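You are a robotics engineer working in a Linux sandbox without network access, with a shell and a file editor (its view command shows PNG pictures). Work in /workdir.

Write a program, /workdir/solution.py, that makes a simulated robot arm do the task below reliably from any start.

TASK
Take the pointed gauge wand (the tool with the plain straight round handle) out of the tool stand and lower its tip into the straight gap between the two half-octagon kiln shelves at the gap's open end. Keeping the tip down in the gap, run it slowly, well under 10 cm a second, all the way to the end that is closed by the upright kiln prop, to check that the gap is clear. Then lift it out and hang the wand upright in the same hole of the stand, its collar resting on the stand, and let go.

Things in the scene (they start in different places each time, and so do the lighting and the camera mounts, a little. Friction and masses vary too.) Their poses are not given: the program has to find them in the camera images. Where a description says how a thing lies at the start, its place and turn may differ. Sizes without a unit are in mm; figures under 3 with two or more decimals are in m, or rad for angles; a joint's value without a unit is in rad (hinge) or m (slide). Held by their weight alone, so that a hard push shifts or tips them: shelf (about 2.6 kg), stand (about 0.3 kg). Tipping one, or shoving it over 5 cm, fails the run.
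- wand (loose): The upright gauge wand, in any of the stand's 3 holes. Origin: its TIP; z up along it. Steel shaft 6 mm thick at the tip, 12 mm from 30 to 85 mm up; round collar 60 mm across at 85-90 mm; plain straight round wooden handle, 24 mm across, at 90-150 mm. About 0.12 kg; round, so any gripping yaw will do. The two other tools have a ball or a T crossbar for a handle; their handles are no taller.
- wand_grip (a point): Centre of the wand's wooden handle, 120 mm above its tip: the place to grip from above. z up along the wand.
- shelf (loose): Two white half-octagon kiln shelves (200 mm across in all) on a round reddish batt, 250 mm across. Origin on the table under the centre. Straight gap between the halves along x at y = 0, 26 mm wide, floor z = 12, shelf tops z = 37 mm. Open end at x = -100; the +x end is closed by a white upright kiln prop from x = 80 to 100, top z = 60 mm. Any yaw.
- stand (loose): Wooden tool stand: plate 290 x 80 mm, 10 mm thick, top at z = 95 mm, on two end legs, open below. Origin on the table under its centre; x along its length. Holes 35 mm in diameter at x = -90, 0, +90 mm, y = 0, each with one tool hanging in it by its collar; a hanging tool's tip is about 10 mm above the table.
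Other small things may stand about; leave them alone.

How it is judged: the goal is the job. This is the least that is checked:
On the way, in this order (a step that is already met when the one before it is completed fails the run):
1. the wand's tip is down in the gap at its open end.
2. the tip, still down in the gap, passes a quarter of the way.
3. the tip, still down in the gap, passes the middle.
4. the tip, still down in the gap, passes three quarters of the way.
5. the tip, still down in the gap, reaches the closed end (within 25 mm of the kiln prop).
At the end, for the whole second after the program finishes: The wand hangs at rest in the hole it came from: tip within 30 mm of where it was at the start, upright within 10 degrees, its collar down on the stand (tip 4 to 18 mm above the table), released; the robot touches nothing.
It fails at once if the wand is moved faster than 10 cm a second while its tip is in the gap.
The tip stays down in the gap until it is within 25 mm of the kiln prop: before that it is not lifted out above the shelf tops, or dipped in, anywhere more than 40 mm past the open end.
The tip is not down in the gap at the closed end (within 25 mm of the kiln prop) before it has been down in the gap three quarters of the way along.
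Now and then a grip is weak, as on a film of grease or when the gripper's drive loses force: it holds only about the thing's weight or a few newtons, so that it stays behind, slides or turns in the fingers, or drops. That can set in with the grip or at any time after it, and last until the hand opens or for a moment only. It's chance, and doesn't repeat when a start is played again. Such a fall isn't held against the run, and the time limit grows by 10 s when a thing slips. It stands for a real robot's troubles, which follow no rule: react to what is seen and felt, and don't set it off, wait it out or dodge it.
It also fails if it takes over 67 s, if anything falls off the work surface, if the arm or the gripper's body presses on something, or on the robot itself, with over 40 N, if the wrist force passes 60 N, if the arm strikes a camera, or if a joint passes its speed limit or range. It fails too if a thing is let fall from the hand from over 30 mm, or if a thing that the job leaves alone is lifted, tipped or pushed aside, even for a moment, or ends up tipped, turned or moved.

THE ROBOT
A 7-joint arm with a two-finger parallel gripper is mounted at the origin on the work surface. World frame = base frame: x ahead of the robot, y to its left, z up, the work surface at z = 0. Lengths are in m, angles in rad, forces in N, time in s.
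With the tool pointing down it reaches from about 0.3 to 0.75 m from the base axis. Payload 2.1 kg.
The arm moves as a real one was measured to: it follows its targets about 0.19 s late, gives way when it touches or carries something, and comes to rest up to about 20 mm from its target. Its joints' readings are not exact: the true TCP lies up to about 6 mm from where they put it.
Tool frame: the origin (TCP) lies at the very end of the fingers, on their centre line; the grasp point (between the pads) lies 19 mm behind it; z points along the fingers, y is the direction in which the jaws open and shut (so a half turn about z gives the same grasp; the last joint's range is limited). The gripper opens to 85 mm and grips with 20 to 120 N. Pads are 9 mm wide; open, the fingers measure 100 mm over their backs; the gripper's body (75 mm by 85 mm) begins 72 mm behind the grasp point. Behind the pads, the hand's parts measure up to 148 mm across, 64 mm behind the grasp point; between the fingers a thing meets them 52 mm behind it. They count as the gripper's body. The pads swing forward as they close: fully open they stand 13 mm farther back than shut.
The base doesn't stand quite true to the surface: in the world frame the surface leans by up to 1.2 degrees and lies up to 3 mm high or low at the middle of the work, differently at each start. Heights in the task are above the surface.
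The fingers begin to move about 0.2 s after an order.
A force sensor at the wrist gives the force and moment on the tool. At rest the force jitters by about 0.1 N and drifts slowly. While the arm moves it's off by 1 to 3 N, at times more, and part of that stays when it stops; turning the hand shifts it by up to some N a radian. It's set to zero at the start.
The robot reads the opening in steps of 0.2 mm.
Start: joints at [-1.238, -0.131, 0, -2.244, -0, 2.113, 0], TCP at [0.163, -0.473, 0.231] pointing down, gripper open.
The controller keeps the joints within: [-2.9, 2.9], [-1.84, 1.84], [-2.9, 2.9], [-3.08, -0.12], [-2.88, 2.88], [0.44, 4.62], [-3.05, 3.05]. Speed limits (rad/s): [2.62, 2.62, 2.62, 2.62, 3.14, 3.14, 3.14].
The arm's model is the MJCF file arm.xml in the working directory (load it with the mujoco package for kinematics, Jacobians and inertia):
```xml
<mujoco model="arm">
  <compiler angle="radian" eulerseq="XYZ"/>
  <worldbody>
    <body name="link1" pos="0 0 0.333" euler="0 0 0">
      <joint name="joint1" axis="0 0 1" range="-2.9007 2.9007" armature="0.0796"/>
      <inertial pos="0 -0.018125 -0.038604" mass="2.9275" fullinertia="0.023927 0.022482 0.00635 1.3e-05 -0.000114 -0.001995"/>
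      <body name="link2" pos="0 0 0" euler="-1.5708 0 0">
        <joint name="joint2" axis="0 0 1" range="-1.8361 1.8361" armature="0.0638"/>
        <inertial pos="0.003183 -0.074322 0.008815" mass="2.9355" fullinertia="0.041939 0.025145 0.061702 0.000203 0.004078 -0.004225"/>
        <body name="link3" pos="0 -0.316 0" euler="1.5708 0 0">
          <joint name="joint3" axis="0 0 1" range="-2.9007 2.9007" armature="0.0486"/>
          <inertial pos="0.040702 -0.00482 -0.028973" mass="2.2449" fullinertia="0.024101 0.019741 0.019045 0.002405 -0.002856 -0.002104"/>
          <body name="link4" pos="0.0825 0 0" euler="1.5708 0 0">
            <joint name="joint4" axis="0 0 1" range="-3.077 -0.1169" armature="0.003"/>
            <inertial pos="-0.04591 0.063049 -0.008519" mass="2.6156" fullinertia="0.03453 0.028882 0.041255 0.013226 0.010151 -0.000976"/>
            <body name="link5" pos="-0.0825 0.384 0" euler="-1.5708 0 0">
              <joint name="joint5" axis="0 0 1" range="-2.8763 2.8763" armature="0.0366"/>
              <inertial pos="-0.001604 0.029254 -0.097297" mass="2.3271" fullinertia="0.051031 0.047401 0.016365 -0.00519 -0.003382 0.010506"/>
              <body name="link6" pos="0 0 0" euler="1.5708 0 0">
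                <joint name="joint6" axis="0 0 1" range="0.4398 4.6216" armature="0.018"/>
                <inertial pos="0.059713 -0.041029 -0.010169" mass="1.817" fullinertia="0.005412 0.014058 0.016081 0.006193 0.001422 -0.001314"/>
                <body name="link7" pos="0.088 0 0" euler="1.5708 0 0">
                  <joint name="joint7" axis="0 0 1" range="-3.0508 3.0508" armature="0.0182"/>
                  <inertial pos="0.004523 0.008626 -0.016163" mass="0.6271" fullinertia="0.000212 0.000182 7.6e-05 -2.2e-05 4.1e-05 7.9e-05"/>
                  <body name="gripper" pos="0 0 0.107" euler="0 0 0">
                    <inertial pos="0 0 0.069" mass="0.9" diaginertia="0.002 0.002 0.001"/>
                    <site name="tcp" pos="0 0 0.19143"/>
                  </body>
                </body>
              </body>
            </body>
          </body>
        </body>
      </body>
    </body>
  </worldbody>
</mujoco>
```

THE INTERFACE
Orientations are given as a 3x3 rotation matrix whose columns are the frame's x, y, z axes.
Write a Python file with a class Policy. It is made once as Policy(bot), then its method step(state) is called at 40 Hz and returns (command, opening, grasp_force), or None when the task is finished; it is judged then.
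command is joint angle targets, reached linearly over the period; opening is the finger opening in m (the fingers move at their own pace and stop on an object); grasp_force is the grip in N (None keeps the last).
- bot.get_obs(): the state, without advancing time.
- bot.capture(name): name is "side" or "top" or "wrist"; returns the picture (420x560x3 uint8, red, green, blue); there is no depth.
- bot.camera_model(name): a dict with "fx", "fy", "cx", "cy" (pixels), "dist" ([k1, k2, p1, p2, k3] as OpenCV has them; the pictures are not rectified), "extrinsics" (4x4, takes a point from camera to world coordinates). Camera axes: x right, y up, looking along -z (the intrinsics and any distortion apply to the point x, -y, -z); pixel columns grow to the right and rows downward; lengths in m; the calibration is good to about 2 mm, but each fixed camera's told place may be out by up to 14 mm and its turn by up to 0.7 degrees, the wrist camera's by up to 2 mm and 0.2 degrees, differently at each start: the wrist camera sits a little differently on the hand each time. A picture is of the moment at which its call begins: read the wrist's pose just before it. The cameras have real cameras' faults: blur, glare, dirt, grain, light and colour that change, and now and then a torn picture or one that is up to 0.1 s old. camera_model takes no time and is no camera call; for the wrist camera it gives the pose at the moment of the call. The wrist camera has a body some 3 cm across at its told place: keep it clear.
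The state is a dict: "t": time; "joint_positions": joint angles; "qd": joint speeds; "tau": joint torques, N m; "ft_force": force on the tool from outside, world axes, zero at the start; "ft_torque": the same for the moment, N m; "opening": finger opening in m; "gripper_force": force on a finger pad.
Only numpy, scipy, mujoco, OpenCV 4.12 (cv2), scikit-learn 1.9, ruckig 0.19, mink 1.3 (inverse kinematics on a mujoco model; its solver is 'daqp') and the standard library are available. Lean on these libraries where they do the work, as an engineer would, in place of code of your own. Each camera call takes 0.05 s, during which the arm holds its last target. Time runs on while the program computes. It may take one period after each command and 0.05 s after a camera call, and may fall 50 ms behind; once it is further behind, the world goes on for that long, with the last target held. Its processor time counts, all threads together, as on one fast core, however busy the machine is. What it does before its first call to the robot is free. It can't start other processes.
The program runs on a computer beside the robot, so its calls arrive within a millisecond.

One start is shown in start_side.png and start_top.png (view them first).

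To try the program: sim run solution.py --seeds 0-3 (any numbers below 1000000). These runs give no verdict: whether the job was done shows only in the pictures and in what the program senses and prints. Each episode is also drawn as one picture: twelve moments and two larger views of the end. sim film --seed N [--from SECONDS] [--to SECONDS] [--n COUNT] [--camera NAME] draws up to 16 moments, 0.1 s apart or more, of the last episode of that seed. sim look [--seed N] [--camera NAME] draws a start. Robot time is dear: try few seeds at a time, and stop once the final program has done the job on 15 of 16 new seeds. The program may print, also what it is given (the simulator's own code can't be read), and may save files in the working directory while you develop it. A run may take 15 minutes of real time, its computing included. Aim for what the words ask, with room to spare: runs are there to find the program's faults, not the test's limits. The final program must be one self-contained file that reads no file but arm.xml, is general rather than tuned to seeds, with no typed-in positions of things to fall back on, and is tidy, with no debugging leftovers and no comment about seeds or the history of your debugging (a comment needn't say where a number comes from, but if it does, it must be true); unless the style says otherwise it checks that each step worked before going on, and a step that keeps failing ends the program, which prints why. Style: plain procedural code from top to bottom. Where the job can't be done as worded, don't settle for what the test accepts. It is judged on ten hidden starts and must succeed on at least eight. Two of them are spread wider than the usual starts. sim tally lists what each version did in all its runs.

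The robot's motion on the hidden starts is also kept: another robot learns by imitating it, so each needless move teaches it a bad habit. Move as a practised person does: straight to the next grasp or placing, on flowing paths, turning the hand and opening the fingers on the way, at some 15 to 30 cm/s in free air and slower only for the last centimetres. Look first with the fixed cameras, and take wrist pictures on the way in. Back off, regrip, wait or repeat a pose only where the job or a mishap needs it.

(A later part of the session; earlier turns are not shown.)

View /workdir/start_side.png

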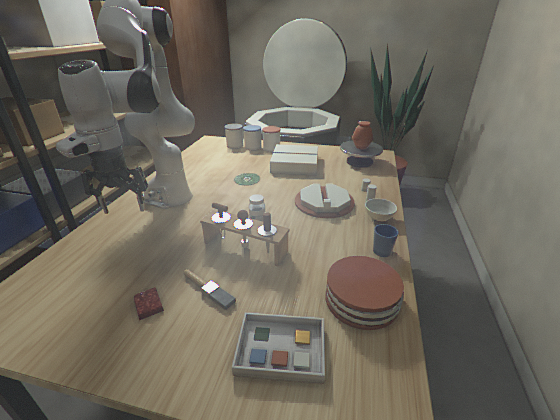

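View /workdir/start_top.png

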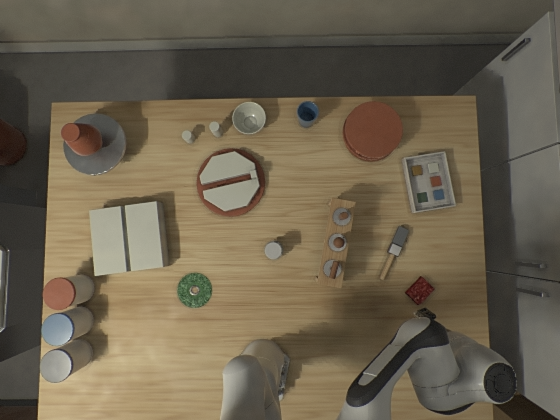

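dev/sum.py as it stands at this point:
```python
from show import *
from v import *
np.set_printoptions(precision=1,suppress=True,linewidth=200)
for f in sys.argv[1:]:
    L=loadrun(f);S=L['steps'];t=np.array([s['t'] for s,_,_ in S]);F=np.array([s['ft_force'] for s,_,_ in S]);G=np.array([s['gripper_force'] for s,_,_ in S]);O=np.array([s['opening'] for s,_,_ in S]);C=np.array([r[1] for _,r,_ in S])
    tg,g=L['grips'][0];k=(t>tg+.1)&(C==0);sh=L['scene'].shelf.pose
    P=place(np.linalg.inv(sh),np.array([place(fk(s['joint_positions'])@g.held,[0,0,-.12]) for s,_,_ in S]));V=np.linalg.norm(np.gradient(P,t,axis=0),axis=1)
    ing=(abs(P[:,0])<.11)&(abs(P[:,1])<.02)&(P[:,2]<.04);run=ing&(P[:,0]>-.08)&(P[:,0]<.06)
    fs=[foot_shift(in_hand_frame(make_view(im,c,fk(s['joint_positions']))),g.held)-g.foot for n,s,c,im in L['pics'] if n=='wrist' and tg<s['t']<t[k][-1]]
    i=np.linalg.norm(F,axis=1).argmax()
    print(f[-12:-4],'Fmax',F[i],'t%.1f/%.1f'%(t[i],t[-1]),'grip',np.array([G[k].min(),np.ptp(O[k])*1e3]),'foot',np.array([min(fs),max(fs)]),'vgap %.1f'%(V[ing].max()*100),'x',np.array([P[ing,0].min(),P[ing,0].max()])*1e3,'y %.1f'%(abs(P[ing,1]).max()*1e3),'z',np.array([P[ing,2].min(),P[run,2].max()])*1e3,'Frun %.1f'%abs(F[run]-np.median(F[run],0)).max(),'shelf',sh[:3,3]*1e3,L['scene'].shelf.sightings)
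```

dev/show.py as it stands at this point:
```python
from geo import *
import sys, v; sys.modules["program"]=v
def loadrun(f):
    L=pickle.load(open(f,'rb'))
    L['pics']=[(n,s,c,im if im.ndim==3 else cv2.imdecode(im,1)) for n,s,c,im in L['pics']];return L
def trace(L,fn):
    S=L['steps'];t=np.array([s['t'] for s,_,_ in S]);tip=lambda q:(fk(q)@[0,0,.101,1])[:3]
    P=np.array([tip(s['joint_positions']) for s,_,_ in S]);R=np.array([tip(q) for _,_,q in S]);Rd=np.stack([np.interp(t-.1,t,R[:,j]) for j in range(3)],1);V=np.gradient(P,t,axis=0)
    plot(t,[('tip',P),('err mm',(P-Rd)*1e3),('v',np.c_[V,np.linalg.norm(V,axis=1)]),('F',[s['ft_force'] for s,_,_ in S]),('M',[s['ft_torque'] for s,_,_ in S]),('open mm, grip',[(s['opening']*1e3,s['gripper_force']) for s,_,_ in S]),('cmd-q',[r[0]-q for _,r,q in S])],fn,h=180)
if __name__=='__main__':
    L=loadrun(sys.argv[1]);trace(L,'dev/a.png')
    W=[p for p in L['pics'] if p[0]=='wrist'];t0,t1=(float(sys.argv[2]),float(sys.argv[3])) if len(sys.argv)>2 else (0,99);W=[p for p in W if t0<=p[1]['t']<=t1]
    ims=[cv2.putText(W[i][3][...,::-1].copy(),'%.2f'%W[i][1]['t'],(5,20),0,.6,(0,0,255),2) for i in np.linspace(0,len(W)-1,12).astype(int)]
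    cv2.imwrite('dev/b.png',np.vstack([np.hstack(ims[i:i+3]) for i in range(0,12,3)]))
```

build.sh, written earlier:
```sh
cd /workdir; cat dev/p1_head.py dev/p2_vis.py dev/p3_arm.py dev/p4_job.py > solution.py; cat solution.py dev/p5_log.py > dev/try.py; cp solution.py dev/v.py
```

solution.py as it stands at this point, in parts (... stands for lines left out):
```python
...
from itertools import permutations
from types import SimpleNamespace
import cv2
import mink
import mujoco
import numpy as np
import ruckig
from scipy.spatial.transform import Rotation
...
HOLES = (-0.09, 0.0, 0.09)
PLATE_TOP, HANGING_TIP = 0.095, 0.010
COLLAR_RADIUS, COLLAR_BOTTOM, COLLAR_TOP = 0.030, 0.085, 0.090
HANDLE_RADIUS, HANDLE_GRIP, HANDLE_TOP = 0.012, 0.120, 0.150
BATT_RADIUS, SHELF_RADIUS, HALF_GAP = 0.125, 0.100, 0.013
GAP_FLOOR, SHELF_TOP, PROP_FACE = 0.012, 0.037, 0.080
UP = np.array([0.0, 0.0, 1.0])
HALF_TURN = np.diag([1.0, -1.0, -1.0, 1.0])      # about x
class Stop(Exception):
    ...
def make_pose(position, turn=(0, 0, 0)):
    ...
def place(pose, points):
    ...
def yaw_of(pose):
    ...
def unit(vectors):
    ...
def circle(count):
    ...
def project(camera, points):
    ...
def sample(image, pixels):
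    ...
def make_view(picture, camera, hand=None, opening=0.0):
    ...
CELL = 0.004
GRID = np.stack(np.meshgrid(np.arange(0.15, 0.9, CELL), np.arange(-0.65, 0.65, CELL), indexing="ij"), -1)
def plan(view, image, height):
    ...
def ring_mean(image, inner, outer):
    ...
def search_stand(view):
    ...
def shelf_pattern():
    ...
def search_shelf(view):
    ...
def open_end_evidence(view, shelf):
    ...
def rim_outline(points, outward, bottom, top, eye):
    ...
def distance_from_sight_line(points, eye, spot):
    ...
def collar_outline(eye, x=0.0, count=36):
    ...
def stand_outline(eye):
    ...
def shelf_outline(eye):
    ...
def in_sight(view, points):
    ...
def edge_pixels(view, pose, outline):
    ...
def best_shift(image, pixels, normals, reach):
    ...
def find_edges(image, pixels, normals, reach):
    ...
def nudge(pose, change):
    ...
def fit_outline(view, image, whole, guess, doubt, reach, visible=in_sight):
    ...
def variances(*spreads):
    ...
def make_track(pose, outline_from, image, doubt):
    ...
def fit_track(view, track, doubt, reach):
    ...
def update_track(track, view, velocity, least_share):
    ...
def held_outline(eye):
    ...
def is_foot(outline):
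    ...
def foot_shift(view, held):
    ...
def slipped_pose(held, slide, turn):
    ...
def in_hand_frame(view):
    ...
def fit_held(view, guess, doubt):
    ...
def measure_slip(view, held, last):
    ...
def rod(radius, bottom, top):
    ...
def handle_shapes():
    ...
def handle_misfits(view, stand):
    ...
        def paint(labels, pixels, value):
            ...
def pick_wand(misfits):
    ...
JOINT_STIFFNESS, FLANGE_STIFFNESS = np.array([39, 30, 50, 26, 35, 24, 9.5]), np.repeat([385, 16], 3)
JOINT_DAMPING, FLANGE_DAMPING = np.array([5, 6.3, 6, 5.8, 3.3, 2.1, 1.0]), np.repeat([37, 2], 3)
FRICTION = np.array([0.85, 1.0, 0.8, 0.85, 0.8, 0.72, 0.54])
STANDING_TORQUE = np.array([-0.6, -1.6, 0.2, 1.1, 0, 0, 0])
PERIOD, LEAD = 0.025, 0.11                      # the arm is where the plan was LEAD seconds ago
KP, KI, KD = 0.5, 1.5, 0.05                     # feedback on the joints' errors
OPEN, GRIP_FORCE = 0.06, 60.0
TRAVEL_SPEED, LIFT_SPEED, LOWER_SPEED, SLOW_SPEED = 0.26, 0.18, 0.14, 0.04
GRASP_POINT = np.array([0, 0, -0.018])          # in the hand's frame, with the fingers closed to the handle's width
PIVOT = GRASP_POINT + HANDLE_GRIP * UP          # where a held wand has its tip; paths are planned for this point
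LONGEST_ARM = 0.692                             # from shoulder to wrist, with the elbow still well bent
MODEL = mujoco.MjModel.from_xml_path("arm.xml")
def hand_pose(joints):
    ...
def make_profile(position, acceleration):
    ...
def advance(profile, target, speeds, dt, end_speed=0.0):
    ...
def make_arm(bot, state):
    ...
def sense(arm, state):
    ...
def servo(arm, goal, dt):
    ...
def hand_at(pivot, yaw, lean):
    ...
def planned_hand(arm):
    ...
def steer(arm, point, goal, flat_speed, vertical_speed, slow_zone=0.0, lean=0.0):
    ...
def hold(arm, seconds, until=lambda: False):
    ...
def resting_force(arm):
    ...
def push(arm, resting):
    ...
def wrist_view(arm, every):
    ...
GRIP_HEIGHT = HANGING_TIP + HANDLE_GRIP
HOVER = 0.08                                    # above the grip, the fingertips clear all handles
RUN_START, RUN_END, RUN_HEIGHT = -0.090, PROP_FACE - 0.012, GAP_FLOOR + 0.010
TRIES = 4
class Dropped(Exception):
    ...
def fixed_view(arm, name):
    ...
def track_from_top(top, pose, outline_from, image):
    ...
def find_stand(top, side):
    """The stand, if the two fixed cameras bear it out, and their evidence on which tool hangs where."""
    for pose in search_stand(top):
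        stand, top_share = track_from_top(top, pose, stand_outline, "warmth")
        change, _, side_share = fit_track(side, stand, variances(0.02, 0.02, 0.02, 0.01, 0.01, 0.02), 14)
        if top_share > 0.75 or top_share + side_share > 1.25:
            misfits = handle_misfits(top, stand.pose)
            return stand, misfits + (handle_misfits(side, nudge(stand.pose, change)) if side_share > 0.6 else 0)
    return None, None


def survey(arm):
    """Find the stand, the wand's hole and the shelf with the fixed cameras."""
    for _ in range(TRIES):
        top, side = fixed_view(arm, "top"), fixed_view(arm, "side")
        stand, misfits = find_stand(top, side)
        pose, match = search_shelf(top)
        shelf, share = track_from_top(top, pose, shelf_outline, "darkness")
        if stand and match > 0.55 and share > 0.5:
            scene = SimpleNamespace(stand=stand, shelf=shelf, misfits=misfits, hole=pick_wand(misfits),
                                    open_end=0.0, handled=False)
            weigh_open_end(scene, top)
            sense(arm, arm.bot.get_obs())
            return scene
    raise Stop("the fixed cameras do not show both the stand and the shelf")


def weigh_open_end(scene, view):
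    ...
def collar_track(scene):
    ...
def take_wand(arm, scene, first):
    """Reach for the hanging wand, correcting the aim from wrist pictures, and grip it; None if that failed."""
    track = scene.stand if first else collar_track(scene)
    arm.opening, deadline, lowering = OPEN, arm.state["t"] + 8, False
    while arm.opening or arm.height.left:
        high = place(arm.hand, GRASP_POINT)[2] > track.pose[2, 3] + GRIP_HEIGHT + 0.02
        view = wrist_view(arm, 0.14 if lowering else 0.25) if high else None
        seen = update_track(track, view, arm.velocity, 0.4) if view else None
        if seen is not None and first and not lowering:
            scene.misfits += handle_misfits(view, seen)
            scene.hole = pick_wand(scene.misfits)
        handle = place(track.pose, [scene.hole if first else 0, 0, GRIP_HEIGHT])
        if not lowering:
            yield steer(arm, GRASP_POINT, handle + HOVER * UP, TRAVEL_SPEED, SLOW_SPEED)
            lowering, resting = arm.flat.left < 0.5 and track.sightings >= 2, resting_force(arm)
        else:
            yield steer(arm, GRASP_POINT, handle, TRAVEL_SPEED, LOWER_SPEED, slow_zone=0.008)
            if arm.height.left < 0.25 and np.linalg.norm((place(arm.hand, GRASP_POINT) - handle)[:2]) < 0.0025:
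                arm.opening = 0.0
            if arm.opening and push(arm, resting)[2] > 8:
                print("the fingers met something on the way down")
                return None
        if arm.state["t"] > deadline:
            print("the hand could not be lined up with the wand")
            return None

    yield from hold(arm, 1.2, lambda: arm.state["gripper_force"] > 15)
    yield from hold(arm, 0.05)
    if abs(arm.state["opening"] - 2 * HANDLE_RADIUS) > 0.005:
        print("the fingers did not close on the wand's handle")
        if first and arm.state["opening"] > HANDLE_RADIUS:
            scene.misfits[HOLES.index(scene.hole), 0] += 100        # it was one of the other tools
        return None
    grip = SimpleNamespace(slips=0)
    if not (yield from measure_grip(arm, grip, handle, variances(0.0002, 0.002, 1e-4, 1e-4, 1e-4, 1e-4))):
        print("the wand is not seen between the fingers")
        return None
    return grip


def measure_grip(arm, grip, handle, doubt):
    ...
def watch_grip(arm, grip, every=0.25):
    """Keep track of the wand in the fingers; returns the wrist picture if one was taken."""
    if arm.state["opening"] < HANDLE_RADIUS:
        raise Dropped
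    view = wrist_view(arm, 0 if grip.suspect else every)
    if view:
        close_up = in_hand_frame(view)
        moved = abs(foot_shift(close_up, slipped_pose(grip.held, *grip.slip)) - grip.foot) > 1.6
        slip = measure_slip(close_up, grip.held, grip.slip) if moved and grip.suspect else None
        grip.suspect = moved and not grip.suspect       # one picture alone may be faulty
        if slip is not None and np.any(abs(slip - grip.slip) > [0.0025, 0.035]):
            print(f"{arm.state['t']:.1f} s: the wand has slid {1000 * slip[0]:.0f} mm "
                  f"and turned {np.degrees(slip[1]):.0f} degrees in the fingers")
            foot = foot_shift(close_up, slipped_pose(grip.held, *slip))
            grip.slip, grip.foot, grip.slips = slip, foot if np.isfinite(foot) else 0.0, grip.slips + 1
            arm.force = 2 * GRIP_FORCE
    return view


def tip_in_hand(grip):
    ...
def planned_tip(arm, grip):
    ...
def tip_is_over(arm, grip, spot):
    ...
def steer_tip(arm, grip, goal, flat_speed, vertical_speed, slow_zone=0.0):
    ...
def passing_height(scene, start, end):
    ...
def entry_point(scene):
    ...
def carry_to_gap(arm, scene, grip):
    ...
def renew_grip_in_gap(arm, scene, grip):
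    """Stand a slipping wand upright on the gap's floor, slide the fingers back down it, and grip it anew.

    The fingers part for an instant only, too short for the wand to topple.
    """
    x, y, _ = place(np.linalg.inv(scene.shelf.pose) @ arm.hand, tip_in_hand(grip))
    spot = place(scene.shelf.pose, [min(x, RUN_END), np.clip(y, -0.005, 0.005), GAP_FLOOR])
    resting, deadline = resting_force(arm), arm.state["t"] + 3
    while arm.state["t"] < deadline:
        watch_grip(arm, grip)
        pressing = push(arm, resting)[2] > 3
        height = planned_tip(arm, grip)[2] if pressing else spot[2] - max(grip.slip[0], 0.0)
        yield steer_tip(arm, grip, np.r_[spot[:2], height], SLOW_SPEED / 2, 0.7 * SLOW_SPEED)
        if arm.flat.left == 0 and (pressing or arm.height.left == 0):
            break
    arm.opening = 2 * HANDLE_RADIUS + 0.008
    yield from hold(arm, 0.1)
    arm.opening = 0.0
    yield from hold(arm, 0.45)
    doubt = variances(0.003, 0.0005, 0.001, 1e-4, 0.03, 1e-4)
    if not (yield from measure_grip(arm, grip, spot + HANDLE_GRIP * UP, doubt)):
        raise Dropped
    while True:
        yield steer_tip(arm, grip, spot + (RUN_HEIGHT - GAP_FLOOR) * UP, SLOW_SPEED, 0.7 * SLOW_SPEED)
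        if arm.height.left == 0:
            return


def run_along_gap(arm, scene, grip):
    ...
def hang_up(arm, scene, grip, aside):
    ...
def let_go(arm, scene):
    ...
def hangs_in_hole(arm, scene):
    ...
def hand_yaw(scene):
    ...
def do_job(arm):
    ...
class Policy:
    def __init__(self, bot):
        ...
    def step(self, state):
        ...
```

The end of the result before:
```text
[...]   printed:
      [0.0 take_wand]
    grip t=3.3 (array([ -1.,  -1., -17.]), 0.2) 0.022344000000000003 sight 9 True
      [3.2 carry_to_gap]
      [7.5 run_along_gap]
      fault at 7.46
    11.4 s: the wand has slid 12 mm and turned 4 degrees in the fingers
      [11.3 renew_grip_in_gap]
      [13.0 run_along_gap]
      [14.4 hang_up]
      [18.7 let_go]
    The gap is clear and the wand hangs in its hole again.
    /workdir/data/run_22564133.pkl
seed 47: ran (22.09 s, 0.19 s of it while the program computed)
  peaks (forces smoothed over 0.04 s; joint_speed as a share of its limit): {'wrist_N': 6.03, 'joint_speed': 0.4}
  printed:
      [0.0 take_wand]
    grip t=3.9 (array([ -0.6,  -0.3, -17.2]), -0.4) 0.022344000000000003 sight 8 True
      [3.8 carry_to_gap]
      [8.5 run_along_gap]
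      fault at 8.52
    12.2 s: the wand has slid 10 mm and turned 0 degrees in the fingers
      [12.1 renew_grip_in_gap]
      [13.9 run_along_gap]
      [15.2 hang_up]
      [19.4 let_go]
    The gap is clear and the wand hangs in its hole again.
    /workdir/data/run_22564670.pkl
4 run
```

```bash
cd /workdir; python - <<'E'
s=open('dev/p4_job.py').read()
a=s.index('    for pose in search_stand(top):');b=s.index('def survey')
s=s[:a]+'''    best_score, found = 1.2, (None, None)
    for rank, pose in enumerate(search_stand(top)):
        stand, top_share = track_from_top(top, pose, stand_outline, "warmth")
        change, _, side_share = fit_track(side, stand, variances(0.02, 0.02, 0.02, 0.01, 0.01, 0.02), 14)
        score = top_share + side_share + (0.2 if rank == 0 else 0)
        if score > best_score:
            from_side = handle_misfits(side, nudge(stand.pose, change)) if side_share > 0.6 else 0
            best_score, found = score, (stand, handle_misfits(top, stand.pose) + from_side)
        if best_score > 1.7:
            break
    return found


'''+s[b:]
s=s.replace('arm.state["gripper_force"] > 15)','arm.state["gripper_force"] > FIRM)')
s=s.replace('''    grip = SimpleNamespace(slips=0)
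''','''    if arm.state["gripper_force"] < FIRM:
        print("the grip is weak")
        return None
    grip = SimpleNamespace(slips=0, weak=False)
''')
s=s.replace('''        raise Dropped
    view = wrist''','''        raise Dropped
    was_weak, grip.weak = grip.weak, arm.state["gripper_force"] < FIRM
    if grip.weak and not was_weak:
        print(f"{arm.state['t']:.1f} s: the grip has lost its force")
        grip.slips, arm.force = grip.slips + 1, 2 * GRIP_FORCE
    view = wrist''')
s=s.replace("TRIES = 4\n","FIRM = 15.0                                     # least pad force of a sound grip, in N\nTRIES = 4\n")
open('dev/p4_job.py','w').write(s)
E
sh dev/build.sh; awk 'length>120{print FILENAME": "FNR}' solution.py; wc -l solution.py; sed -n '/moving the arm/,$p' solution.py
```

```text
983 solution.py
# ---------------------------------------------------------------- moving the arm
# The servo's stiffness and damping (per joint and at the flange), the joints' friction and their
# standing torque, as fitted to recorded motions.
JOINT_STIFFNESS, FLANGE_STIFFNESS = np.array([39, 30, 50, 26, 35, 24, 9.5]), np.repeat([385, 16], 3)
JOINT_DAMPING, FLANGE_DAMPING = np.array([5, 6.3, 6, 5.8, 3.3, 2.1, 1.0]), np.repeat([37, 2], 3)
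FRICTION = np.array([0.85, 1.0, 0.8, 0.85, 0.8, 0.72, 0.54])
STANDING_TORQUE = np.array([-0.6, -1.6, 0.2, 1.1, 0, 0, 0])
PERIOD, LEAD = 0.025, 0.11                      # the arm is where the plan was LEAD seconds ago
KP, KI, KD = 0.5, 1.5, 0.05                     # feedback on the joints' errors
OPEN, GRIP_FORCE = 0.06, 60.0
TRAVEL_SPEED, LIFT_SPEED, LOWER_SPEED, SLOW_SPEED = 0.26, 0.18, 0.14, 0.04
GRASP_POINT = np.array([0, 0, -0.018])          # in the hand's frame, with the fingers closed to the handle's width
PIVOT = GRASP_POINT + HANDLE_GRIP * UP          # where a held wand has its tip; paths are planned for this point
LONGEST_ARM = 0.692                             # from shoulder to wrist, with the elbow still well bent
MODEL = mujoco.MjModel.from_xml_path("arm.xml")


def hand_pose(joints):
    data = mujoco.MjData(MODEL)
    data.qpos[:] = joints
    mujoco.mj_kinematics(MODEL, data)
    pose = make_pose(data.site_xpos[0])
    pose[:3, :3] = data.site_xmat[0].reshape(3, 3)
    return pose


def make_profile(position, acceleration):
    """A jerk-limited motion, at rest at `position` for now."""
    request = ruckig.InputParameter(len(position))
    request.current_position = list(position)
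    request.max_acceleration, request.max_jerk = acceleration, [6 * a for a in acceleration]
    request.synchronization = ruckig.Synchronization.Phase
    return SimpleNamespace(request=request, path=None, elapsed=0.0, left=0.0,
                           position=np.array(position), velocity=np.zeros(len(position)))


def advance(profile, target, speeds, dt, end_speed=0.0):
    """Move a profile on towards its target."""
    request, path = profile.request, ruckig.Trajectory(len(target))
    request.target_position, request.target_velocity = np.round(target, 5).tolist(), [end_speed] * len(target)
    request.max_velocity = speeds
    try:
        ruckig.Ruckig(len(target)).calculate(request, path)
        profile.path, profile.elapsed = path, dt
    except ruckig.RuckigError:      # the last instant of a motion can't always be replanned: finish it as planned
        profile.elapsed += dt
    position, velocity, acceleration = profile.path.at_time(profile.elapsed)
    if profile.elapsed >= profile.path.duration and np.allclose(velocity, 0):
        position, velocity, acceleration = np.round(position, 5).tolist(), [0.0] * len(target), [0.0] * len(target)
    request.current_position, request.current_velocity, request.current_acceleration = position, velocity, acceleration
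    profile.position, profile.velocity = np.array(position), np.array(velocity)
    profile.left = max(profile.path.duration - profile.elapsed, 0.0)


def make_arm(bot, state):
    hand = hand_pose(state["joint_positions"])
    x, y, z = place(hand, PIVOT)
    arm = SimpleNamespace(bot=bot, state=state, hand=hand, time=state["t"], picture_time=-1.0,
                          opening=OPEN, force=GRIP_FORCE, yaw=yaw_of(hand),
                          plan=mink.Configuration(MODEL, state["joint_positions"]), planned=[], forces=[],
                          torque=STANDING_TORQUE.copy(), speeds=np.zeros(7), dt=PERIOD, velocity=np.zeros(3),
                          flat=make_profile([x, y, yaw_of(hand), 0.0], [0.5, 0.5, 2.5, 2.0]),
                          height=make_profile([z], [0.6]),
                          reach=mink.FrameTask("tcp", "site", 1.0, 1.0),
                          elbow=mink.PostureTask(MODEL, [0, 0, 0.1, 0, 0, 0, 0]))
    arm.elbow.set_target(state["joint_positions"])
    return arm


def sense(arm, state):
    arm.state, arm.hand = state, hand_pose(state["joint_positions"])
    arm.forces = arm.forces[-39:] + [state["ft_force"]]


def servo(arm, goal, dt):
    """Joint targets that make the soft, sticky arm really follow the hand pose `goal`."""
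    before = arm.plan.q
    arm.reach.set_target(mink.SE3.from_matrix(goal))
    arm.plan.integrate_inplace(mink.solve_ik(arm.plan, [arm.reach, arm.elbow], 1.0, "daqp", 1e-5), 1.0)
    joints, data = arm.plan.q, arm.plan.data
    speeds = (joints - before) / dt
    accelerations = 2 * (speeds - arm.speeds) / (dt + arm.dt)
    arm.speeds, arm.dt = speeds, dt
    arm.planned = arm.planned[-8:] + [np.r_[arm.time + LEAD, joints, speeds]]
    times, *columns = np.transpose(arm.planned)
    due = np.array([np.interp(arm.time, times, column) for column in columns])
    error, speed_error = due[:7] - arm.state["joint_positions"], due[7:] - arm.state["qd"]

    jacobian, inertial = np.zeros((6, 7)), np.zeros(7)
    mujoco.mj_jacBody(MODEL, data, jacobian[:3], jacobian[3:], MODEL.body("gripper").id)
    mujoco.mj_crb(MODEL, data)
    mujoco.mj_mulM(MODEL, data, inertial, accelerations)
    stiffness = np.diag(JOINT_STIFFNESS) + jacobian.T @ (FLANGE_STIFFNESS[:, None] * jacobian)
    damping = np.diag(JOINT_DAMPING) + jacobian.T @ (FLANGE_DAMPING[:, None] * jacobian)
    arm.torque = np.clip(arm.torque + KI * dt * stiffness @ error, STANDING_TORQUE - 2.5, STANDING_TORQUE + 2.5)
    friction = 0.85 * FRICTION * np.tanh((speeds + 3 * error) / 0.012)
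    torque = damping @ speeds + inertial + friction + arm.torque
    return joints + KP * error + KD * speed_error + np.linalg.solve(stiffness, torque)


def hand_at(pivot, yaw, lean):
    """The hand pointing down at `pivot`, leaned about the jaws' axis, and slanted outwards where that is far away."""
    radius = np.hypot(*pivot[:2])
    shoulder_to_wrist = np.hypot(radius - 0.088, pivot[2] + PIVOT[2] + 0.298 - 0.333)
    slant = 0.005 * np.logaddexp(0, (shoulder_to_wrist - LONGEST_ARM) / 0.005) / (PIVOT[2] + 0.298)
    return (make_pose(pivot, slant * np.cross(pivot, UP) / radius) @ make_pose([0, 0, 0], yaw * UP) @ HALF_TURN
            @ make_pose([0, 0, 0], [0, lean, 0]) @ make_pose(-PIVOT))


def planned_hand(arm):
    x, y, yaw, lean = arm.flat.position
    return hand_at(np.array([x, y, *arm.height.position]), yaw, lean)


def steer(arm, point, goal, flat_speed, vertical_speed, slow_zone=0.0, lean=0.0):
    """One period of smooth motion that takes a point of the hand to a goal, which may change as it goes.

    The last `slow_zone` of a way down is covered slowly.
    """
    if np.linalg.norm(np.median(arm.forces[-3:], 0)) > 30:
        raise Stop("the hand presses hard on something")
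    dt = np.clip(arm.state["t"] - arm.time, PERIOD, 4 * PERIOD)
    arm.time = arm.state["t"]
    pivot = goal
    for _ in range(4):
        pivot = pivot + goal - place(hand_at(pivot, arm.yaw, lean), point)
    limit = flat_speed * unit(abs(pivot[:2] - arm.flat.position[:2]) + 1e-6).max()
    advance(arm.flat, [*pivot[:2], arm.yaw, lean], [limit, limit, 1.0, 0.7], dt)
    if slow_zone and arm.height.position[0] > pivot[2] + slow_zone + 0.002:
        advance(arm.height, [pivot[2] + slow_zone], [vertical_speed], dt, -SLOW_SPEED)
        arm.height.left += slow_zone / SLOW_SPEED
    else:
        limit = max(SLOW_SPEED, -arm.height.velocity[0]) if slow_zone else vertical_speed
        advance(arm.height, [pivot[2]], [limit], dt)
    arm.velocity = np.r_[arm.flat.velocity[:2], arm.height.velocity]
    return servo(arm, planned_hand(arm), dt), arm.opening, arm.force


def hold(arm, seconds, until=lambda: False):
    """Keep the hand where it is."""
    here, lean, end = place(planned_hand(arm), PIVOT), arm.flat.position[3], arm.state["t"] + seconds
    while arm.state["t"] < end and not until():
        yield steer(arm, PIVOT, here, TRAVEL_SPEED, LIFT_SPEED, lean=lean)


def resting_force(arm):
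    return np.median(arm.forces, 0)


def push(arm, resting):
    """The force on the tool beyond what it read before the present move."""
    return np.median(arm.forces[-3:], 0) - resting


def wrist_view(arm, every):
    """A new wrist picture if one is due, else None."""
    if arm.state["t"] - arm.picture_time < every:
        return None
    arm.picture_time = arm.state["t"]
    camera, state = arm.bot.camera_model("wrist"), arm.bot.get_obs()
    picture = arm.bot.capture("wrist")
    sense(arm, arm.bot.get_obs())
    return make_view(picture, camera, hand_pose(state["joint_positions"]), state["opening"])


# ---------------------------------------------------------------- the steps of the job

GRIP_HEIGHT = HANGING_TIP + HANDLE_GRIP
HOVER = 0.08                                    # above the grip, the fingertips clear all handles
RUN_START, RUN_END, RUN_HEIGHT = -0.090, PROP_FACE - 0.012, GAP_FLOOR + 0.010
FIRM = 15.0                                     # least pad force of a sound grip, in N
TRIES = 4


class Dropped(Exception):
    """The wand has left the fingers."""


def fixed_view(arm, name):
    return make_view(arm.bot.capture(name), arm.bot.camera_model(name))


def track_from_top(top, pose, outline_from, image):
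    """Start a track at a rough pose, fitted to the top picture; also returns the share of its outline found there."""
    track = make_track(pose, outline_from, image, variances(0.012, 0.012, 0.005, 0.008, 0.008, 0.04))
    change, _, share = fit_track(top, track, variances(0.02, 0.02, 1e-4, 1e-4, 1e-4, 0.1), 2)
    track.pose = nudge(pose, change)
    return track, share


def find_stand(top, side):
    """The stand, if the two fixed cameras bear it out, and their evidence on which tool hangs where."""
    best_score, found = 1.2, (None, None)
    for rank, pose in enumerate(search_stand(top)):
        stand, top_share = track_from_top(top, pose, stand_outline, "warmth")
        change, _, side_share = fit_track(side, stand, variances(0.02, 0.02, 0.02, 0.01, 0.01, 0.02), 14)
        score = top_share + side_share + (0.2 if rank == 0 else 0)
        if score > best_score:
            from_side = handle_misfits(side, nudge(stand.pose, change)) if side_share > 0.6 else 0
            best_score, found = score, (stand, handle_misfits(top, stand.pose) + from_side)
        if best_score > 1.7:
            break
    return found


def survey(arm):
    """Find the stand, the wand's hole and the shelf with the fixed cameras."""
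    for _ in range(TRIES):
        top, side = fixed_view(arm, "top"), fixed_view(arm, "side")
        stand, misfits = find_stand(top, side)
        pose, match = search_shelf(top)
        shelf, share = track_from_top(top, pose, shelf_outline, "darkness")
        if stand and match > 0.55 and share > 0.5:
            scene = SimpleNamespace(stand=stand, shelf=shelf, misfits=misfits, hole=pick_wand(misfits),
                                    open_end=0.0, handled=False)
            weigh_open_end(scene, top)
            sense(arm, arm.bot.get_obs())
            return scene
    raise Stop("the fixed cameras do not show both the stand and the shelf")


def weigh_open_end(scene, view):
    """Add a view's evidence on which end of the gap is open, and turn the shelf's frame round if need be."""
    scene.open_end += open_end_evidence(view, scene.shelf.pose)
    if scene.open_end < 0:
        scene.open_end, scene.shelf.pose = -scene.open_end, scene.shelf.pose @ make_pose([0, 0, 0], np.pi * UP)


def collar_track(scene):
    """A track for the wand alone: once handled, it may hang off the middle of its hole."""
    return make_track(scene.stand.pose @ make_pose([scene.hole, 0, 0]), collar_outline, "warmth",
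                      variances(0.005, 0.005, 1e-4, 1e-4, 1e-4, 1e-4))


def take_wand(arm, scene, first):
    """Reach for the hanging wand, correcting the aim from wrist pictures, and grip it; None if that failed."""
    track = scene.stand if first else collar_track(scene)
    arm.opening, deadline, lowering = OPEN, arm.state["t"] + 8, False
    while arm.opening or arm.height.left:
        high = place(arm.hand, GRASP_POINT)[2] > track.pose[2, 3] + GRIP_HEIGHT + 0.02
        view = wrist_view(arm, 0.14 if lowering else 0.25) if high else None
        seen = update_track(track, view, arm.velocity, 0.4) if view else None
        if seen is not None and first and not lowering:
            scene.misfits += handle_misfits(view, seen)
            scene.hole = pick_wand(scene.misfits)
        handle = place(track.pose, [scene.hole if first else 0, 0, GRIP_HEIGHT])
        if not lowering:
            yield steer(arm, GRASP_POINT, handle + HOVER * UP, TRAVEL_SPEED, SLOW_SPEED)
            lowering, resting = arm.flat.left < 0.5 and track.sightings >= 2, resting_force(arm)
        else:
            yield steer(arm, GRASP_POINT, handle, TRAVEL_SPEED, LOWER_SPEED, slow_zone=0.008)
            if arm.height.left < 0.25 and np.linalg.norm((place(arm.hand, GRASP_POINT) - handle)[:2]) < 0.0025:
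                arm.opening = 0.0
            if arm.opening and push(arm, resting)[2] > 8:
                print("the fingers met something on the way down")
                return None
        if arm.state["t"] > deadline:
            print("the hand could not be lined up with the wand")
            return None

    yield from hold(arm, 1.2, lambda: arm.state["gripper_force"] > FIRM)
    yield from hold(arm, 0.05)
    if abs(arm.state["opening"] - 2 * HANDLE_RADIUS) > 0.005:
        print("the fingers did not close on the wand's handle")
        if first and arm.state["opening"] > HANDLE_RADIUS:
            scene.misfits[HOLES.index(scene.hole), 0] += 100        # it was one of the other tools
        return None
    if arm.state["gripper_force"] < FIRM:
        print("the grip is weak")
        return None
    grip = SimpleNamespace(slips=0, weak=False)
    if not (yield from measure_grip(arm, grip, handle, variances(0.0002, 0.002, 1e-4, 1e-4, 1e-4, 1e-4))):
        print("the wand is not seen between the fingers")
        return None
    return grip


def measure_grip(arm, grip, handle, doubt):
    """Note how the wand, its handle expected at `handle`, sits in a fresh grip; False if it isn't seen there."""
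    guess = make_pose(place(np.linalg.inv(arm.hand), handle)) @ HALF_TURN
    for _ in range(TRIES):
        view = in_hand_frame(wrist_view(arm, 0))
        pose, _ = fit_held(view, guess, doubt)
        foot = foot_shift(view, pose)
        if np.isfinite(foot):
            grip.held, grip.slip = make_pose(pose[:3, 3]) @ HALF_TURN, np.array([0, -np.arcsin(pose[0, 2])])
            grip.foot, grip.suspect = foot, False
            return True
        yield from hold(arm, PERIOD)
    return False


def watch_grip(arm, grip, every=0.25):
    """Keep track of the wand in the fingers; returns the wrist picture if one was taken."""
    if arm.state["opening"] < HANDLE_RADIUS:
        raise Dropped
    was_weak, grip.weak = grip.weak, arm.state["gripper_force"] < FIRM
    if grip.weak and not was_weak:
        print(f"{arm.state['t']:.1f} s: the grip has lost its force")
        grip.slips, arm.force = grip.slips + 1, 2 * GRIP_FORCE
    view = wrist_view(arm, 0 if grip.suspect else every)
    if view:
        close_up = in_hand_frame(view)
        moved = abs(foot_shift(close_up, slipped_pose(grip.held, *grip.slip)) - grip.foot) > 1.6
        slip = measure_slip(close_up, grip.held, grip.slip) if moved and grip.suspect else None
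        grip.suspect = moved and not grip.suspect       # one picture alone may be faulty
        if slip is not None and np.any(abs(slip - grip.slip) > [0.0025, 0.035]):
            print(f"{arm.state['t']:.1f} s: the wand has slid {1000 * slip[0]:.0f} mm "
                  f"and turned {np.degrees(slip[1]):.0f} degrees in the fingers")
            foot = foot_shift(close_up, slipped_pose(grip.held, *slip))
            grip.slip, grip.foot, grip.slips = slip, foot if np.isfinite(foot) else 0.0, grip.slips + 1
            arm.force = 2 * GRIP_FORCE
    return view


def tip_in_hand(grip):
    return place(slipped_pose(grip.held, *grip.slip), -HANDLE_GRIP * UP)


def planned_tip(arm, grip):
    return place(planned_hand(arm), tip_in_hand(grip))


def tip_is_over(arm, grip, spot):
    return arm.flat.left < 0.15 and np.linalg.norm((place(arm.hand, tip_in_hand(grip)) - spot)[:2]) < 0.005


def steer_tip(arm, grip, goal, flat_speed, vertical_speed, slow_zone=0.0):
    """One period of motion of the wand's tip towards a goal, with the wand upright."""
    return steer(arm, tip_in_hand(grip), goal, flat_speed, vertical_speed, slow_zone, lean=-grip.slip[1])


def passing_height(scene, start, end):
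    """How high the tip must be on the way: above the stand, and above the other handles if it passes near them."""
    way = place(np.linalg.inv(scene.stand.pose), np.linspace(start, end, 60))
    clearance = min(np.hypot(way[:, 0] - x, way[:, 1]).min() for x in HOLES if x != scene.hole)
    return scene.stand.pose[2, 3] + (PLATE_TOP + 0.04 if clearance > 0.06 else HANGING_TIP + HANDLE_TOP + 0.025)


def entry_point(scene):
    """Where the tip goes down: at the open end, a little further in if the collar would brush the other tools."""
    spots = place(scene.shelf.pose, [[x, 0, RUN_HEIGHT] for x in np.linspace(RUN_START, RUN_START + 0.012, 13)])
    x, y, _ = place(np.linalg.inv(scene.stand.pose), spots).T
    room = np.hypot(np.maximum(abs(x) - HOLES[2], 0), y)
    return spots[np.argmax(np.minimum(room, 2 * COLLAR_RADIUS))]


def carry_to_gap(arm, scene, grip):
    """Draw the wand out of its hole and lower its tip into the gap's open end; False if that has to be given up."""
    shelf, start = scene.shelf, planned_tip(arm, grip)
    cruise = passing_height(scene, start, entry_point(scene))
    deadline, out, lowering, entering = arm.state["t"] + 10, False, False, False
    while not (entering and arm.height.left < 0.15):
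        view = watch_grip(arm, grip)
        tip = planned_tip(arm, grip)
        low = lowering and tip[2] < shelf.pose[2, 3] + SHELF_TOP + 0.025
        if grip.slips and not low:
            return False
        if view and update_track(shelf, view, arm.velocity, 0.35) is not None and not lowering:
            weigh_open_end(scene, view)
        goal = entry_point(scene)
        out = out or tip[2] > scene.stand.pose[2, 3] + PLATE_TOP
        entering = entering or (lowering and shelf.sightings >= 2 and tip_is_over(arm, grip, goal))
        if not lowering:
            yield steer_tip(arm, grip, np.r_[(goal if out else start)[:2], cruise], TRAVEL_SPEED, LIFT_SPEED)
            lowering, resting = out and arm.flat.left < 0.55, resting_force(arm)
        elif not entering:
            yield steer_tip(arm, grip, goal + 0.03 * UP, TRAVEL_SPEED, LOWER_SPEED)
        else:
            yield steer_tip(arm, grip, goal, TRAVEL_SPEED, LOWER_SPEED, slow_zone=SHELF_TOP - RUN_HEIGHT + 0.012)
        if low and push(arm, resting)[2] > 6:
            print("the tip touched down outside the gap")
            return False
        if arm.state["t"] > deadline:
            print("the gap's open end could not be made out")
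            return False
    return True


def renew_grip_in_gap(arm, scene, grip):
    """Stand a slipping wand upright on the gap's floor, slide the fingers back down it, and grip it anew.

    The fingers part for an instant only, too short for the wand to topple.
    """
    x, y, _ = place(np.linalg.inv(scene.shelf.pose) @ arm.hand, tip_in_hand(grip))
    spot = place(scene.shelf.pose, [min(x, RUN_END), np.clip(y, -0.005, 0.005), GAP_FLOOR])
    resting, deadline = resting_force(arm), arm.state["t"] + 3
    while arm.state["t"] < deadline:
        watch_grip(arm, grip)
        pressing = push(arm, resting)[2] > 3
        height = planned_tip(arm, grip)[2] if pressing else spot[2] - max(grip.slip[0], 0.0)
        yield steer_tip(arm, grip, np.r_[spot[:2], height], SLOW_SPEED / 2, 0.7 * SLOW_SPEED)
        if arm.flat.left == 0 and (pressing or arm.height.left == 0):
            break
    arm.opening = 2 * HANDLE_RADIUS + 0.008
    yield from hold(arm, 0.1)
    arm.opening = 0.0
    yield from hold(arm, 0.45)
    doubt = variances(0.003, 0.0005, 0.001, 1e-4, 0.03, 1e-4)
    if not (yield from measure_grip(arm, grip, spot + HANDLE_GRIP * UP, doubt)):
        raise Dropped
    while True:
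        yield steer_tip(arm, grip, spot + (RUN_HEIGHT - GAP_FLOOR) * UP, SLOW_SPEED, 0.7 * SLOW_SPEED)
        if arm.height.left == 0:
            return


def run_along_gap(arm, scene, grip):
    """Run the tip to the kiln prop, giving way to walls and floor, and lift it out; False if the gap is blocked."""
    to_shelf, resting = np.linalg.inv(scene.shelf.pose), resting_force(arm)
    line, slips, renewals, at_prop = np.array([0, RUN_HEIGHT]), 0, 0, False
    deadline = arm.state["t"] + 30
    while arm.state["t"] < deadline:
        watch_grip(arm, grip, 0.12 if at_prop else 0.25)
        if grip.slips > slips:
            if renewals == TRIES:
                raise Stop("the wand keeps slipping in the fingers")
            yield from renew_grip_in_gap(arm, scene, grip)
            slips, renewals = grip.slips, renewals + 1
        x, _, z = place(to_shelf, planned_tip(arm, grip))
        if at_prop:
            if z > SHELF_TOP + 0.005 and not grip.suspect:
                return True
            yield steer_tip(arm, grip, place(scene.shelf.pose, [RUN_END, line[0], 0.1]), SLOW_SPEED, SLOW_SPEED)
            continue
        force = to_shelf[:3, :3] @ push(arm, resting)
        line = np.clip(line + 0.0002 * np.sign(force[1:]) * (abs(force[1:]) > 2.5),
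                       [-0.008, RUN_HEIGHT], [0.008, RUN_HEIGHT + 0.006])
        goal = place(scene.shelf.pose, [min(x + 0.03, RUN_END), *line])
        yield steer_tip(arm, grip, goal, SLOW_SPEED, SLOW_SPEED)
        short = RUN_END - place(to_shelf @ arm.hand, tip_in_hand(grip))[0]
        blocked = force[0] < -4.5
        if blocked and short > 0.008:
            return False
        at_prop = blocked or (arm.flat.left < 0.05 and short < 0.004)
    return False


def hang_up(arm, scene, grip, aside):
    """Lift the wand from wherever it is and lower it into its hole; False if it lands before its collar does."""
    seat, start = place(scene.stand.pose, [scene.hole, aside, HANGING_TIP]), planned_tip(arm, grip)
    cruise, mouth = passing_height(scene, start, seat), seat[2] - HANGING_TIP + PLATE_TOP
    by_stand = abs(place(np.linalg.inv(scene.stand.pose), start)[1]) < 0.15
    out = lowering = entering = np.linalg.norm((start - seat)[:2]) < 0.015 and start[2] < mouth - 0.012
    resting, deadline = resting_force(arm), arm.state["t"] + 12
    while arm.state["t"] < deadline:
        watch_grip(arm, grip)
        tip = planned_tip(arm, grip)
        out = out or tip[2] > mouth + (0.005 if by_stand else -0.02)
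        entering = entering or (lowering and tip_is_over(arm, grip, seat))
        if not lowering:
            in_gap = tip[2] < scene.shelf.pose[2, 3] + SHELF_TOP + 0.006
            yield steer_tip(arm, grip, np.r_[(seat if out else start)[:2], cruise], TRAVEL_SPEED,
                            SLOW_SPEED if in_gap else LIFT_SPEED)
            lowering, resting = out and arm.flat.left < 0.5, resting_force(arm)
        elif not entering:
            yield steer_tip(arm, grip, np.r_[seat[:2], mouth + 0.012], TRAVEL_SPEED, LOWER_SPEED)
        else:
            depth = 0.003 if grip.slips else 0.0005
            yield steer_tip(arm, grip, seat - depth * UP, TRAVEL_SPEED, LOWER_SPEED, slow_zone=0.018)
            seated = tip[2] < seat[2] + 0.015
            if push(arm, resting)[2] > (3.5 if seated else 6) or arm.height.left == 0:
                return seated
    return False


def let_go(arm, scene):
    """Open the fingers and raise them above the handles."""
    arm.opening = OPEN
    yield from hold(arm, 1.0, lambda: arm.state["opening"] > 0.034)
    arm.force, lean = GRIP_FORCE, arm.flat.position[3]
    goal = np.r_[place(planned_hand(arm), GRASP_POINT)[:2], scene.stand.pose[2, 3] + GRIP_HEIGHT + HOVER]
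    while True:
        yield steer(arm, GRASP_POINT, goal, SLOW_SPEED, LIFT_SPEED, lean=lean)
        if arm.height.left == 0:
            return


def hangs_in_hole(arm, scene):
    """Whether the wrist camera sees the wand's collar lying over its hole."""
    for _ in range(TRIES):
        track = collar_track(scene)
        change, _, share = fit_track(wrist_view(arm, 0), track, track.doubt, 10)
        if share > 0.45 and np.linalg.norm(change[:2]) < 0.015:
            return True
        yield from hold(arm, 0.1)
    return False


def hand_yaw(scene):
    """Square to the stand, the wrist camera towards the shelf, as far as the last joint's range allows."""
    across = scene.stand.pose[:3, 1]
    away = -across * np.sign(across @ (scene.shelf.pose - scene.stand.pose)[:3, 3])
    bearings = [np.arctan2(track.pose[1, 3], track.pose[0, 3]) for track in (scene.stand, scene.shelf)]
    return np.clip(np.arctan2(away[1], away[0]), max(bearings) - 2.5, min(bearings) + 2.5)


def do_job(arm):
    scene = survey(arm)
    arm.yaw = hand_yaw(scene)
    gap_clear = None
    for _ in range(TRIES):
        grip = yield from take_wand(arm, scene, first=not scene.handled)
        if grip:
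            scene.handled = True
            try:
                if (yield from carry_to_gap(arm, scene, grip)):
                    gap_clear = yield from run_along_gap(arm, scene, grip)
                for aside in (0.0, 0.01, -0.01):
                    if (yield from hang_up(arm, scene, grip, aside)):
                        break
                else:
                    raise Stop("the wand does not go into its hole")
            except Dropped:
                print(f"{arm.state['t']:.1f} s: the wand has left the fingers")
        yield from let_go(arm, scene)
        if scene.handled and not (yield from hangs_in_hole(arm, scene)):
            raise Stop("the wand is not seen hanging in its hole, and can't be picked up from anywhere else")
        if gap_clear:
            print("The gap is clear and the wand hangs in its hole again.")
            return
        if gap_clear is not None:
            raise Stop("the gap is not clear: the tip was blocked before the kiln prop")
    raise Stop(f"the wand could not be brought to the gap in {TRIES} tries")


class Policy:
    def __init__(self, bot):
        self.arm = make_arm(bot, bot.get_obs())
        self.job = do_job(self.arm)

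    def step(self, state):
        sense(self.arm, state)
        try:
            return next(self.job, None)
        except Stop as reason:
            print(f"Stopped: {reason}")
            return None
```

```bash
cd /workdir; python - <<'E'
s=open('dev/p3_arm.py').read()
s=s.replace("max(SLOW_SPEED, -arm.height.velocity[0])","max(SLOW_SPEED, abs(arm.height.velocity[0]))")
s=s.replace("MODEL = mujoco","SHOULDER_HEIGHT, WRIST_OFFSET, WRIST_TO_TCP = 0.333, 0.088, 0.298\nMODEL = mujoco")
s=s.replace('''    radius = np.hypot(*pivot[:2])
    shoulder_to_wrist = np.hypot(radius - 0.088, pivot[2] + PIVOT[2] + 0.298 - 0.333)
    slant = 0.005 * np.logaddexp(0, (shoulder_to_wrist - LONGEST_ARM) / 0.005) / (PIVOT[2] + 0.298)
''','''    radius, lever = np.hypot(*pivot[:2]), PIVOT[2] + WRIST_TO_TCP
    shoulder_to_wrist = np.hypot(radius - WRIST_OFFSET, pivot[2] + lever - SHOULDER_HEIGHT)
    slant = 0.005 * np.logaddexp(0, (shoulder_to_wrist - LONGEST_ARM) / 0.005) / lever
''')
s=s.replace('''def make_arm(bot, state):
''','''def make_arm(bot, state):
    """The arm's state. Its plan has two profiles: `flat` for x, y, yaw and lean, and `height` for z."""
''')
open('dev/p3_arm.py','w').write(s)
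s=open('dev/p4_job.py').read()
s=s.replace('''    if not (yield from measure_grip(arm, grip, handle, variances(0.0002, 0.002, 1e-4, 1e-4, 1e-4, 1e-4))):
        print("the wand is not seen between the fingers")
        return None
''','''    yield from measure_grip(arm, grip, handle, variances(0.0002, 0.002, 1e-4, 1e-4, 1e-4, 1e-4))
''')
s=s.replace('''sits in a fresh grip; False if it isn't seen there."""''','''sits in a fresh grip."""''')
s=s.replace('''    for _ in range(TRIES):
        view = in_hand_frame(wrist_view(arm, 0))''','''    grip.held, grip.slip, grip.foot, grip.suspect = guess, np.zeros(2), None, False
    for _ in range(TRIES):
        view = in_hand_frame(wrist_view(arm, 0))''')
s=s.replace('''            grip.foot, grip.suspect = foot, False
            return True
        yield from hold(arm, PERIOD)
    return False
''','''            grip.foot = foot
            return
        yield from hold(arm, PERIOD)
    print("the wrist camera can't make out the handle: the grip is watched by opening and force only")
''')
s=s.replace('''    if view:
        close_up''','''    if view and grip.foot is not None:
        close_up''')
s=s.replace('''    doubt = variances(0.003, 0.0005, 0.001, 1e-4, 0.03, 1e-4)
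    if not (yield from measure_grip(arm, grip, spot + HANDLE_GRIP * UP, doubt)):
        raise Dropped
''','''    yield from measure_grip(arm, grip, spot + HANDLE_GRIP * UP, variances(0.003, 0.0005, 0.001, 1e-4, 0.03, 1e-4))
    if arm.state["opening"] < HANDLE_RADIUS:
        raise Dropped
''')
s=s.replace("entering = entering or (lowering and tip_is_over(arm, grip, seat))","entering = entering or (lowering and tip_is_over(arm, grip, seat))")
s=s.replace("return arm.flat.left < 0.15 and np.linalg.norm((place(arm.hand, tip_in_hand(grip)) - spot)[:2]) < 0.005","return arm.flat.left < 0.15 and np.linalg.norm((place(arm.hand, tip_in_hand(grip)) - spot)[:2]) < 0.007")
open('dev/p4_job.py','w').write(s)
E
sh dev/build.sh; sim run dev/try.py --seeds 122,124,131,110 | grep -v drawn | tee dev/out.txt; F=$(grep -o 'data/run.*' dev/out.txt); python dev/sum.py $F; python dev/show.py $(echo $F | cut -d' ' -f2)
```

View /workdir/dev/a.png

```text
seed 122: ran (18.01 s, 0.16 s of it while the program computed)
  peaks (forces smoothed over 0.04 s; joint_speed as a share of its limit): {'wrist_N': 5.85, 'joint_speed': 0.33}
  printed:
    grip t=3.3 (array([ -1.1,  -0.6, -16.8]), -0.2) 0.022192 sight 11 True
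    The gap is clear and the wand hangs in its hole again.
    /workdir/data/run_22587579.pkl
seed 124: ran (20.33 s, 0.18 s of it while the program computed)
  peaks (forces smoothed over 0.04 s; joint_speed as a share of its limit): {'wrist_N': 6.22, 'joint_speed': 0.31}
  printed:
    grip t=3.5 (array([  0.2,  -0.7, -16.5]), -0.7) 0.022344000000000003 sight 8 True
    The gap is clear and the wand hangs in its hole again.
    /workdir/data/run_22588910.pkl
seed 131: ran (19.05 s, 0.15 s of it while the program computed)
  peaks (forces smoothed over 0.04 s; joint_speed as a share of its limit): {'wrist_N': 4.19, 'joint_speed': 0.29}
  printed:
    grip t=4.4 (array([ -0.9,  -0.8, -17.1]), 2.0) 0.022344000000000003 sight 10 True
    The gap is clear and the wand hangs in its hole again.
    /workdir/data/run_22587594.pkl
seed 110: ran (19.15 s, 0.15 s of it while the program computed)
  peaks (forces smoothed over 0.04 s; joint_speed as a share of its limit): {'wrist_N': 5.83, 'joint_speed': 0.29}
  printed:
    grip t=4.0 (array([ -0.9,  -1.7, -16. ]), -0.5) 0.022344000000000003 sight 12 True
    The gap is clear and the wand hangs in its hole again.
    /workdir/data/run_22588400.pkl
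4 run
22587579 Fmax [ 0.7 -2.6 -2.5] t4.6/16.6 grip [59.2  0. ] foot [-0.6  0.6] vgap 4.8 x [-89.6  68.6] y 0.8 z [21.8 22.8] Frun 1.3 shelf [556.2 -27.4  -0.6] 8
22588910 Fmax [-0.4 -2.1 -3.9] t5.7/18.9 grip [58.8  0. ] foot [-1.1  0.2] vgap 5.0 x [-89.5  67.9] y 2.4 z [20.2 22.1] Frun 1.2 shelf [673.1 226.2  -2.5] 11
22587594 Fmax [-5.7  0.  15.7] t16.4/17.6 grip [59.7  0. ] foot [-0.5  0.6] vgap 5.1 x [-89.3  68.3] y 1.0 z [20.3 22.2] Frun 1.2 shelf [605.9 109.9  -1.7] 9
22588400 Fmax [-2.4 -0.4  7.8] t4.0/17.7 grip [59.8  0. ] foot [-0.5  0.6] vgap 5.1 x [-90.9  68.7] y 1.2 z [21.7 22.7] Frun 1.0 shelf [681.3  75.8   7. ] 12
```

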